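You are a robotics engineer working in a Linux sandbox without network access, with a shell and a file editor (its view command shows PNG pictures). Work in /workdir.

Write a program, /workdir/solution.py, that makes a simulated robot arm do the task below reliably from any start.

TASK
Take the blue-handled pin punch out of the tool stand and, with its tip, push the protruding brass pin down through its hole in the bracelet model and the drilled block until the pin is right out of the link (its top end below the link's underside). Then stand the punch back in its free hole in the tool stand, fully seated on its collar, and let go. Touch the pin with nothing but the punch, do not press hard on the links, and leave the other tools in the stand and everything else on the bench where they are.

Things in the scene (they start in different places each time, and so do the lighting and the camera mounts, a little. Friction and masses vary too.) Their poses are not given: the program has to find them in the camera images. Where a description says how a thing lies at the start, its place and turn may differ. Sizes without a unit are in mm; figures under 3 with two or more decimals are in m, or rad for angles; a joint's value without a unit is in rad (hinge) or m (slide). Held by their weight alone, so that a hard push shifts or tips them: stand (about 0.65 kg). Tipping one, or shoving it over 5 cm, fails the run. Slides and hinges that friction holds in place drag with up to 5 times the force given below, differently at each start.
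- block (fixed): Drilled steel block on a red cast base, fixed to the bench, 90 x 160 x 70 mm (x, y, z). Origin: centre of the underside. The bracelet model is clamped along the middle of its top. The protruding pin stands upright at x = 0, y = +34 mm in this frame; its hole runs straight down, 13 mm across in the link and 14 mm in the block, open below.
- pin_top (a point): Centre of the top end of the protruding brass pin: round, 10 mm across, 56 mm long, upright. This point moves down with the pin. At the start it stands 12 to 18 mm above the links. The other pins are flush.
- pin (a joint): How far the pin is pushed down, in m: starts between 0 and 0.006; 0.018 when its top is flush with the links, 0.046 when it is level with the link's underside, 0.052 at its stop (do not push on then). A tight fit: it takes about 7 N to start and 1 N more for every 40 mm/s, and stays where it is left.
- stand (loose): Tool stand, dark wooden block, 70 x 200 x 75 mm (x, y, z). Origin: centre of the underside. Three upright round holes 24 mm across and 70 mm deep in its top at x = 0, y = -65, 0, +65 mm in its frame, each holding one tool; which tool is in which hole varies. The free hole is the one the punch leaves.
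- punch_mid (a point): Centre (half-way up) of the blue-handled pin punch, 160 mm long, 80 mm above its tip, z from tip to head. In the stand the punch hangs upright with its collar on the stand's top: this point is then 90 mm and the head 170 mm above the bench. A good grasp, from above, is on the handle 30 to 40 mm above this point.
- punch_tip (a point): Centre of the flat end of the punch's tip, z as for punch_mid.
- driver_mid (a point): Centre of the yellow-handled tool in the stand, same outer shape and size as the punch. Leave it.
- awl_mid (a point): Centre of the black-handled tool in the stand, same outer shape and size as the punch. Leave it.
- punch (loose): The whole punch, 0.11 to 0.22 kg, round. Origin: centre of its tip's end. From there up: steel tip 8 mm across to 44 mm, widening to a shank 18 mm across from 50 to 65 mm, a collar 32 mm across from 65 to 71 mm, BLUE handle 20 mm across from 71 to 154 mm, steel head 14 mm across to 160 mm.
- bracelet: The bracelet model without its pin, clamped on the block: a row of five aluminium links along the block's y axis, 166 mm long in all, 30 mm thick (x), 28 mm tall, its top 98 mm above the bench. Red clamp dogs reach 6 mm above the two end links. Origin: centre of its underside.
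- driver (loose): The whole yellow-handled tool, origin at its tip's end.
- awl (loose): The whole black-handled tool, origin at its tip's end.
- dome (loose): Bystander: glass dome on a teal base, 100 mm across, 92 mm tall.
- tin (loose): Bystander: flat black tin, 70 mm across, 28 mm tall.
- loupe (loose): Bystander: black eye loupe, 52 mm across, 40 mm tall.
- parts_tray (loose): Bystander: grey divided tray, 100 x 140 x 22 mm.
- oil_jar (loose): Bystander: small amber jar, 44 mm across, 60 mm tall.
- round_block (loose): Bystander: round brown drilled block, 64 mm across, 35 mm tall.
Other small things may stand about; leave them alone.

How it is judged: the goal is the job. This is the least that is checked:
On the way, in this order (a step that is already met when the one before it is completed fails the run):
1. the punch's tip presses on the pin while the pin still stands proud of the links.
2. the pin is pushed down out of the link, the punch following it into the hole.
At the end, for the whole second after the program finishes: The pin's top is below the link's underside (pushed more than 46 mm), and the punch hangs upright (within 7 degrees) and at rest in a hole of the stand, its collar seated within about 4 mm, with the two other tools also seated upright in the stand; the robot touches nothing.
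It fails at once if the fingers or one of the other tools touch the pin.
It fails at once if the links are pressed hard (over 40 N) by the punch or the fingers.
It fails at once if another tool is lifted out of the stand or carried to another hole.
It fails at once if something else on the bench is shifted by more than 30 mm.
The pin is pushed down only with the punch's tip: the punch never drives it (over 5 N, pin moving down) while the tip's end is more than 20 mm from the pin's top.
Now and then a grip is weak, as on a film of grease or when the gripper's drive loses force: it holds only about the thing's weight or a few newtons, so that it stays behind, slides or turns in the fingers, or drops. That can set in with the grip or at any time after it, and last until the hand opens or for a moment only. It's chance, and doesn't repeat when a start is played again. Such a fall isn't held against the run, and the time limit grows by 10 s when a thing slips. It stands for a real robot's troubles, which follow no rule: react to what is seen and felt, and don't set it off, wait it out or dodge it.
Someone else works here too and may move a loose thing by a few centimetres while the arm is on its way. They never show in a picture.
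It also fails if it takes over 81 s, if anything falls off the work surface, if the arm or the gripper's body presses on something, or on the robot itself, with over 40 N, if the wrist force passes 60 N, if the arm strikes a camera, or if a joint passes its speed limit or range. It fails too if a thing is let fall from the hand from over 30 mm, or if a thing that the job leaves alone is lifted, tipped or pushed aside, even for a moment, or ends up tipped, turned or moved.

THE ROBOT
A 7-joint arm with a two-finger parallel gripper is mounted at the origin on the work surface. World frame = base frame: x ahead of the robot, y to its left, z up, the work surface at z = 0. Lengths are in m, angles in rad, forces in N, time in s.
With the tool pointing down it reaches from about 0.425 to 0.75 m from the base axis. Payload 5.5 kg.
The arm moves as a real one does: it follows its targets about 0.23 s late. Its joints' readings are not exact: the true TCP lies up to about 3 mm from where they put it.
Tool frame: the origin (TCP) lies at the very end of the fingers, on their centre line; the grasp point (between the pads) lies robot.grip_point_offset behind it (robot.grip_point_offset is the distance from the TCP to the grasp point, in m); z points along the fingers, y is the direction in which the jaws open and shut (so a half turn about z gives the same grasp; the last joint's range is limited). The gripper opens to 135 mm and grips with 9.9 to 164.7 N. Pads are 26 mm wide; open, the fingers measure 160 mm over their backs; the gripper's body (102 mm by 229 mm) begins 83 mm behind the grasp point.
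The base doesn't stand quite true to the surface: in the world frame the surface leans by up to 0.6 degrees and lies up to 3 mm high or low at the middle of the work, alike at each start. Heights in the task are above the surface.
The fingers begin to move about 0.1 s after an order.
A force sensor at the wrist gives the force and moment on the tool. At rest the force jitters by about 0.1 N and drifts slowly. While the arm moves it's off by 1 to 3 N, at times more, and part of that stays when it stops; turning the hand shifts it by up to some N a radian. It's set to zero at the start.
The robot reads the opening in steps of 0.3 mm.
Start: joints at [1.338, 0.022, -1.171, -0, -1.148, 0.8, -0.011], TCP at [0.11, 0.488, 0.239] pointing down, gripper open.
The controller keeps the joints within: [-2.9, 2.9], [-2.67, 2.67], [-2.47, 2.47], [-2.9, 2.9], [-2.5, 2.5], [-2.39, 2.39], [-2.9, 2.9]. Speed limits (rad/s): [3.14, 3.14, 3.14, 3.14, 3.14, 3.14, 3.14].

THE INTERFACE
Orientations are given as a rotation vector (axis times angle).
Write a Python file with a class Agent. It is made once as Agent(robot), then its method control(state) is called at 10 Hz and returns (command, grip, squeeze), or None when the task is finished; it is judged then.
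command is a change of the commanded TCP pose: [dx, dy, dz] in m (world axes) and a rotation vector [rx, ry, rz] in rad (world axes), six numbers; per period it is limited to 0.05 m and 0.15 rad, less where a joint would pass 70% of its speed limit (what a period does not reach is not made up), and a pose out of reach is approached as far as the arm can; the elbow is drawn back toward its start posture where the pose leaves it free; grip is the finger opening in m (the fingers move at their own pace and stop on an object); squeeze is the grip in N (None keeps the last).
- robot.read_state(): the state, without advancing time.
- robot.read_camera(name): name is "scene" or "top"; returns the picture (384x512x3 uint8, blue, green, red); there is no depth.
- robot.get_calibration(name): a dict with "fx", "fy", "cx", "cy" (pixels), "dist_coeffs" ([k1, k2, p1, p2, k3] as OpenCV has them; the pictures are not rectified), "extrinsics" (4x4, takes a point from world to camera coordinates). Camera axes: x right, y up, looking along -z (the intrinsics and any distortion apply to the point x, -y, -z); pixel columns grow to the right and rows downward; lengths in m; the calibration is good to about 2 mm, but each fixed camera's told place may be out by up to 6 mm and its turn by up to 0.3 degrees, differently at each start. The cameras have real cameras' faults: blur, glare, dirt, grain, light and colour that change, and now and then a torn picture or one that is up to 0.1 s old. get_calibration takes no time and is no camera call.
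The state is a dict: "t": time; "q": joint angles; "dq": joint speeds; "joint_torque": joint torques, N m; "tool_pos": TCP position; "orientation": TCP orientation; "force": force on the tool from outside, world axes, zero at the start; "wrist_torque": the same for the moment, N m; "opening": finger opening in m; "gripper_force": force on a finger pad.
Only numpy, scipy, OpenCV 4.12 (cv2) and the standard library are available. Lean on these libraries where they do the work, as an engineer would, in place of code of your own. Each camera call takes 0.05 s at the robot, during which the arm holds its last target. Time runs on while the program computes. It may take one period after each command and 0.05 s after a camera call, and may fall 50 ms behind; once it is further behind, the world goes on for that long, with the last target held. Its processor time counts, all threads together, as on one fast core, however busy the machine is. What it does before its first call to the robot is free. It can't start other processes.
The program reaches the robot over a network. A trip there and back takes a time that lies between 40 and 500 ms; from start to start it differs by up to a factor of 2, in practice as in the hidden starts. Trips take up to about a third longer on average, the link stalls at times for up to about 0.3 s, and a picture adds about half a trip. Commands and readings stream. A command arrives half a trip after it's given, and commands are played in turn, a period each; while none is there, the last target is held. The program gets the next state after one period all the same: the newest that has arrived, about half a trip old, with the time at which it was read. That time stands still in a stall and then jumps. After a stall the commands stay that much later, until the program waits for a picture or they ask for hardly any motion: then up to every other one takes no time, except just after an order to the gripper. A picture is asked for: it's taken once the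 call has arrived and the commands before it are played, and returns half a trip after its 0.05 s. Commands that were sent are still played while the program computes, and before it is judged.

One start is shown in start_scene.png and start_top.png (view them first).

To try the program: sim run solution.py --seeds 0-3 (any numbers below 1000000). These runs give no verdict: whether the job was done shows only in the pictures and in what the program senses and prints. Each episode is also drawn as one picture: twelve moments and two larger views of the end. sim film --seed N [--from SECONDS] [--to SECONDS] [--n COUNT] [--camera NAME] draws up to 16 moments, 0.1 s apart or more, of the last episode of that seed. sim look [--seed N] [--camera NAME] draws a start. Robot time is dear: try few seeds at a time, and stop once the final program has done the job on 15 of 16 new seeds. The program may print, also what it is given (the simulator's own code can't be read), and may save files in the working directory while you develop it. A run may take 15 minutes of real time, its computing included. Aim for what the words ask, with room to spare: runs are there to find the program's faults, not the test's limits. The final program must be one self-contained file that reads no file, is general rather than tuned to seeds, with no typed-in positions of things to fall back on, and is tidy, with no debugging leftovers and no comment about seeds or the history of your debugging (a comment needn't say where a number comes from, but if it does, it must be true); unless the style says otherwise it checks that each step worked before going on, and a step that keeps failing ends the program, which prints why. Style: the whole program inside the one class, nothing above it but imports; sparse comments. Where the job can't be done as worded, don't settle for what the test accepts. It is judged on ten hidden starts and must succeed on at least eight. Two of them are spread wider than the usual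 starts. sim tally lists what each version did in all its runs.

```bash
cd /workdir; ls -la; sim --help; nproc; python3 -c "import cv2,scipy,sys;print(cv2.__version__,scipy.__version__,sys.version)"
```

View /workdir/start_scene.png

View /workdir/start_top.png

```text
total 540
drwxr-xr-x  3 agent agent   4096 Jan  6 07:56 .
drwxr-xr-x 23 root  root    4096 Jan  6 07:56 ..
drwxr-xr-x  2 agent agent   4096 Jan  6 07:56 pics
-rw-r--r--  1 agent agent 233656 Jan  1  1970 start_scene.png
-rw-r--r--  1 agent agent 300714 Jan  1  1970 start_top.png
usage: sim [-h] {run,look,film,tally} ...

positional arguments:
  {run,look,film,tally}

options:
  -h, --help            show this help message and exit
4
4.12.0 1.16.1 3.13.15 (main, Aug  5 2026, 12:25:43) [GCC 15.3.0]
```

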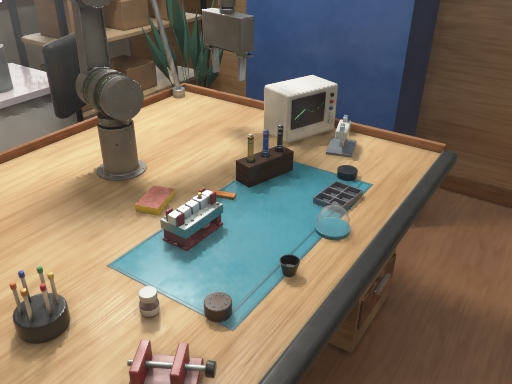

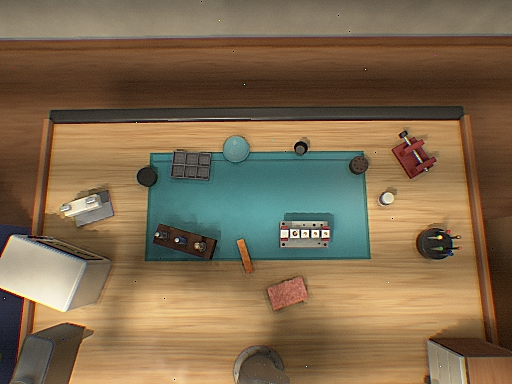

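```bash
cd /workdir; for c in run look film tally; do sim $c --help; done; ls pics; sim look --seed 1; sim look --seed 1 --camera top; ls pics
```

```bash
cd /workdir; python3 -c "
import cv2
a=cv2.imread('start_scene.png');b=cv2.imread('start_top.png')
A=cv2.resize(a[110:260,150:310],None,fx=6,fy=6,interpolation=cv2.INTER_CUBIC)
B=cv2.resize(b[200:275,140:350],None,fx=6,fy=6,interpolation=cv2.INTER_CUBIC)
cv2.imwrite('a.png',A);cv2.imwrite('b.png',B)"
```

View /workdir/a.png

View /workdir/b.png

```text
usage: sim run [-h] [--seeds SEEDS] [--film] program

positional arguments:
  program

options:
  -h, --help     show this help message and exit
  --seeds SEEDS
  --film
usage: sim look [-h] [--seed SEED] [--camera CAMERA]

options:
  -h, --help       show this help message and exit
  --seed SEED
  --camera CAMERA
usage: sim film [-h] [--seed SEED] [--from START] [--to STOP] [--n N]
                [--camera CAMERA]

options:
  -h, --help       show this help message and exit
  --seed SEED
  --from START
  --to STOP
  --n N
  --camera CAMERA
usage: sim tally [-h] [program]

positional arguments:
  program

options:
  -h, --help  show this help message and exit
picture: /workdir/pics/look_1.png
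picture: /workdir/pics/look_2.png
look_1.png
look_2.png
```

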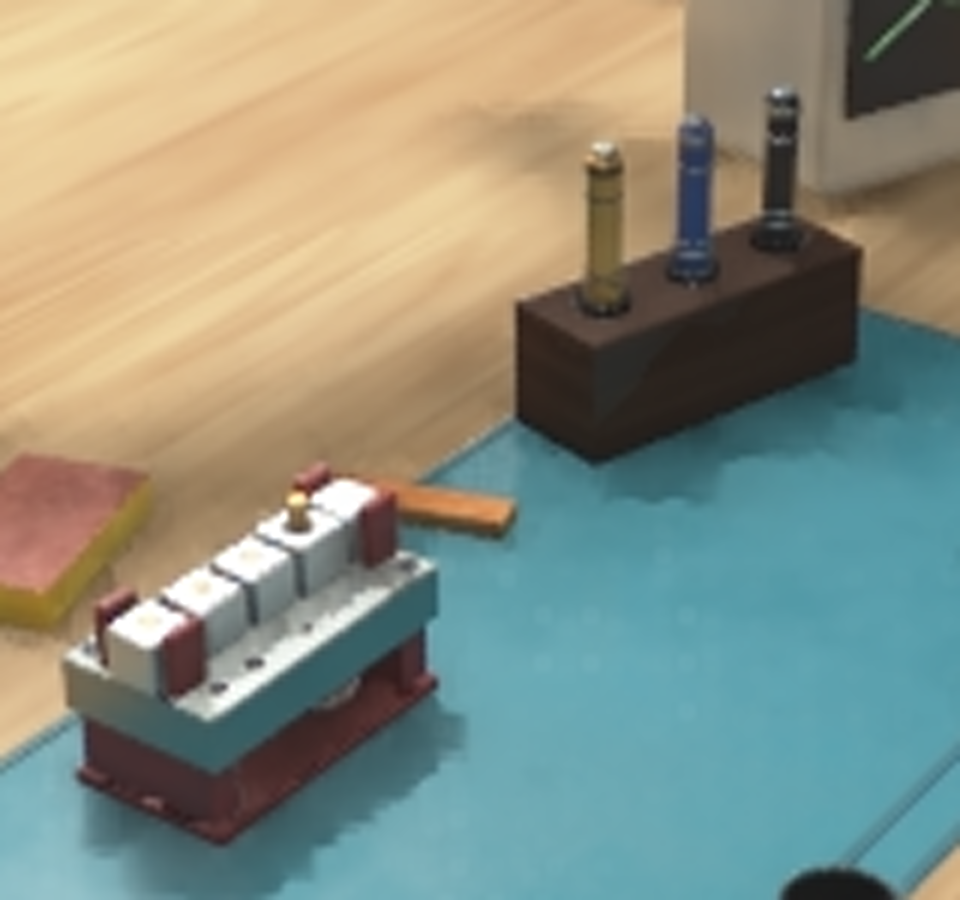

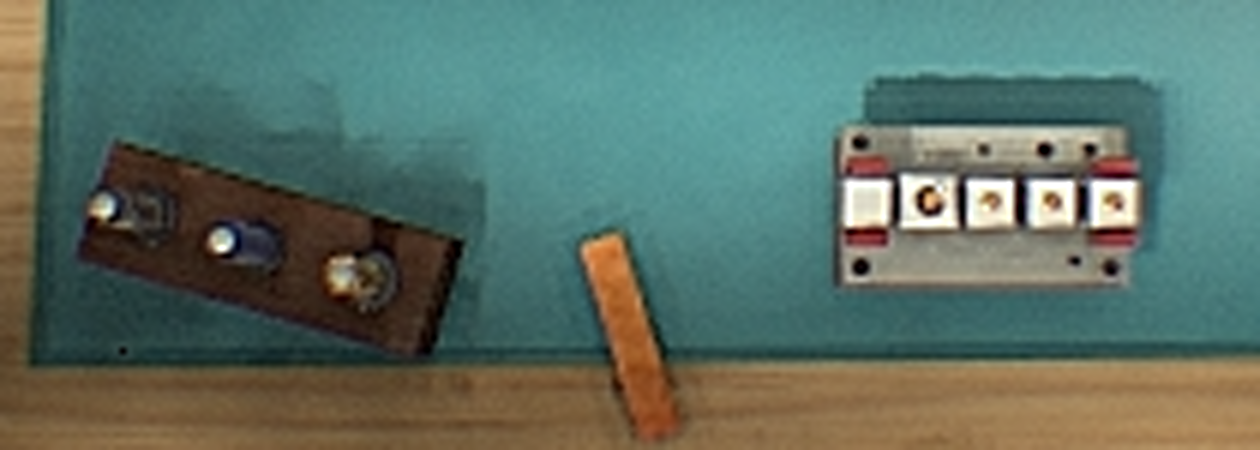

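```bash
cd /workdir; mkdir -p data; cat > grab.py <<'E'
import numpy as np, pickle, time, os
class Agent:
    def __init__(s, robot):
        s.r=robot
    def control(s, st):
        r=s.r
        d={'cal':{n:r.get_calibration(n) for n in('scene','top')},'st':st,'img':{'scene':[],'top':[]}}
        ts=[st['t']]
        for i in range(3):
            for n in('scene','top'):
                d['img'][n].append(r.read_camera(n)); ts.append(r.read_state()['t'])
        k=len(os.listdir('/workdir/data'))
        pickle.dump(d,open('/workdir/data/g%d.pkl'%time.time_ns(),'wb'))
        print(np.round(ts,2), r.grip_point_offset)
        if k==0: print(d['cal'],st,[a for a in dir(r) if a[0]!='_'])
        return None
E
time sim run grab.py --seeds 0-11; ls data pics
```

```text
seed 0: ran (2.58 s)
  peaks (forces smoothed over 0.04 s; joint_speed as a share of its limit): {'wrist_N': 0.03, 'joint_speed': 0.0}
  printed:
    [0.   0.15 0.38 0.59 0.82 1.02 1.21] 0.0115
seed 1: ran (2.98 s)
  peaks (forces smoothed over 0.04 s; joint_speed as a share of its limit): {'wrist_N': 0.03, 'joint_speed': 0.0}
  printed:
    [0.   0.2  0.51 0.77 1.02 1.29 1.58] 0.0115
    {'scene': {'fx': 493.3333333333333, 'fy': 493.3333333333333, 'cx': 255.5, 'cy': 191.5, 'dist_coeffs': array([0., 0., 0., 0., 0.]), 'extrinsics': array([[ 0.84843577,  0.52926933,  0.00554307, -0.48895125],
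           [-0.25528918,  0.40001801,  0.88023464,  0.08060669],
           [ 0.46366387, -0.74823764,  0.47450632, -1.72599966],
           [ 0.        ,  0.        ,  0.        ,  1.        ]])}, 'top': {'fx': 345.69066666666663, 'fy': 345.25333333333333, 'cx': 259.22266666666667, 'cy': 191.72933333333333, 'dist_coeffs': array([-0.0562 ,  0.06441,  0.0006 ,  0.00081, -0.02084]), 'extrinsics': array([[-0.04192977, -0.99899942, -0.0155579 ,  0.00388639],
           [ 0.98046633, -0.04413689,  0.19167085, -0.60070167],
           [-0.19216575, -0.00721729,  0.98133594, -1.14356262],
           [ 0.        ,  0.        ,  0.        ,  1.        ]])}} {'t': 0.0, 'q': array([ 1.33760487e+00,  2.29804397e-02, -1.17156791e+00,  7.50888025e-05,
           -1.14814643e+00,  8.00201810e-01, -1.14016607e-02]), 'dq': array([-0.00188183, -0.00014915,  0.00241945,  0.0017668 ,  0.00141781,
            0.00187209,  0.00089079]), 'joint_torque': array([-3.37887940e-01, -5.26977687e+01,  4.71822091e+01, -2.29645191e+00,
            4.06656982e+00,  7.18316593e-03,  1.80092081e-02]), 'tool_pos': array([0.10987822, 0.48741013, 0.23796326]), 'orientation': array([ 1.96131941e+00, -2.45277467e+00,  1.17398062e-03]), 'force': array([0., 0., 0.]), 'wrist_torque': array([ 0.00258796, -0.00592114,  0.00175183]), 'gripper_force': 0.0, 'opening': 0.13524} ['IKError', 'get_calibration', 'grip_point_offset', 'read_camera', 'read_state']
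seed 2: ran (2.73 s)
  peaks (forces smoothed over 0.04 s; joint_speed as a share of its limit): {'wrist_N': 0.03, 'joint_speed': 0.0}
  printed:
    [0.   0.24 0.46 0.69 0.92 1.14 1.38] 0.0115
seed 3: ran (2.35 s)
  peaks (forces smoothed over 0.04 s; joint_speed as a share of its limit): {'wrist_N': 0.03, 'joint_speed': 0.0}
  printed:
    [0.   0.13 0.32 0.48 0.64 0.82 1.01] 0.0115
seed 4: ran (2.69 s)
  peaks (forces smoothed over 0.04 s; joint_speed as a share of its limit): {'wrist_N': 0.03, 'joint_speed': 0.0}
  printed:
    [0.   0.18 0.39 0.64 0.86 1.1  1.27] 0.0115
seed 5: ran (2.97 s)
  peaks (forces smoothed over 0.04 s; joint_speed as a share of its limit): {'wrist_N': 0.03, 'joint_speed': 0.0}
  printed:
    [0.   0.12 0.54 0.79 1.03 1.32 1.6 ] 0.0115
seed 6: ran (3.0 s)
  peaks (forces smoothed over 0.04 s; joint_speed as a share of its limit): {'wrist_N': 0.03, 'joint_speed': 0.0}
  printed:
    [0.   0.18 0.44 0.7  0.95 1.36 1.63] 0.0115
seed 7: ran (2.85 s)
  peaks (forces smoothed over 0.04 s; joint_speed as a share of its limit): {'wrist_N': 0.03, 'joint_speed': 0.0}
  printed:
    [0.   0.17 0.42 0.63 0.88 1.11 1.48] 0.0115
seed 8: ran (2.42 s)
  peaks (forces smoothed over 0.04 s; joint_speed as a share of its limit): {'wrist_N': 0.03, 'joint_speed': 0.0}
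  printed:
    [0.   0.15 0.32 0.52 0.69 0.89 1.08] 0.0115
seed 9: ran (2.4 s)
  peaks (forces smoothed over 0.04 s; joint_speed as a share of its limit): {'wrist_N': 0.03, 'joint_speed': 0.0}
  printed:
    [0.   0.13 0.32 0.5  0.68 0.87 1.06] 0.0115
seed 10: ran (2.82 s)
  peaks (forces smoothed over 0.04 s; joint_speed as a share of its limit): {'wrist_N': 0.03, 'joint_speed': 0.0}
  printed:
    [0.   0.18 0.41 0.64 0.88 1.18 1.46] 0.0115
seed 11: ran (2.88 s)
  peaks (forces smoothed over 0.04 s; joint_speed as a share of its limit): {'wrist_N': 0.03, 'joint_speed': 0.0}
  printed:
    [0.   0.2  0.45 0.7  0.98 1.25 1.51] 0.0115
12 run
data:
g1799222383030940373.pkl
g1799222383334504380.pkl
g1799222383645457732.pkl
g1799222384126654717.pkl
g1799222387769178352.pkl
g1799222388903579873.pkl
g1799222389099424163.pkl
g1799222389192990780.pkl
g1799222392406479549.pkl
g1799222393842718176.pkl
g1799222394510135383.pkl
g1799222394572901598.pkl

pics:
look_1.png
look_2.png

real	0m16.086s
user	0m0.022s
sys	0m0.004s
```

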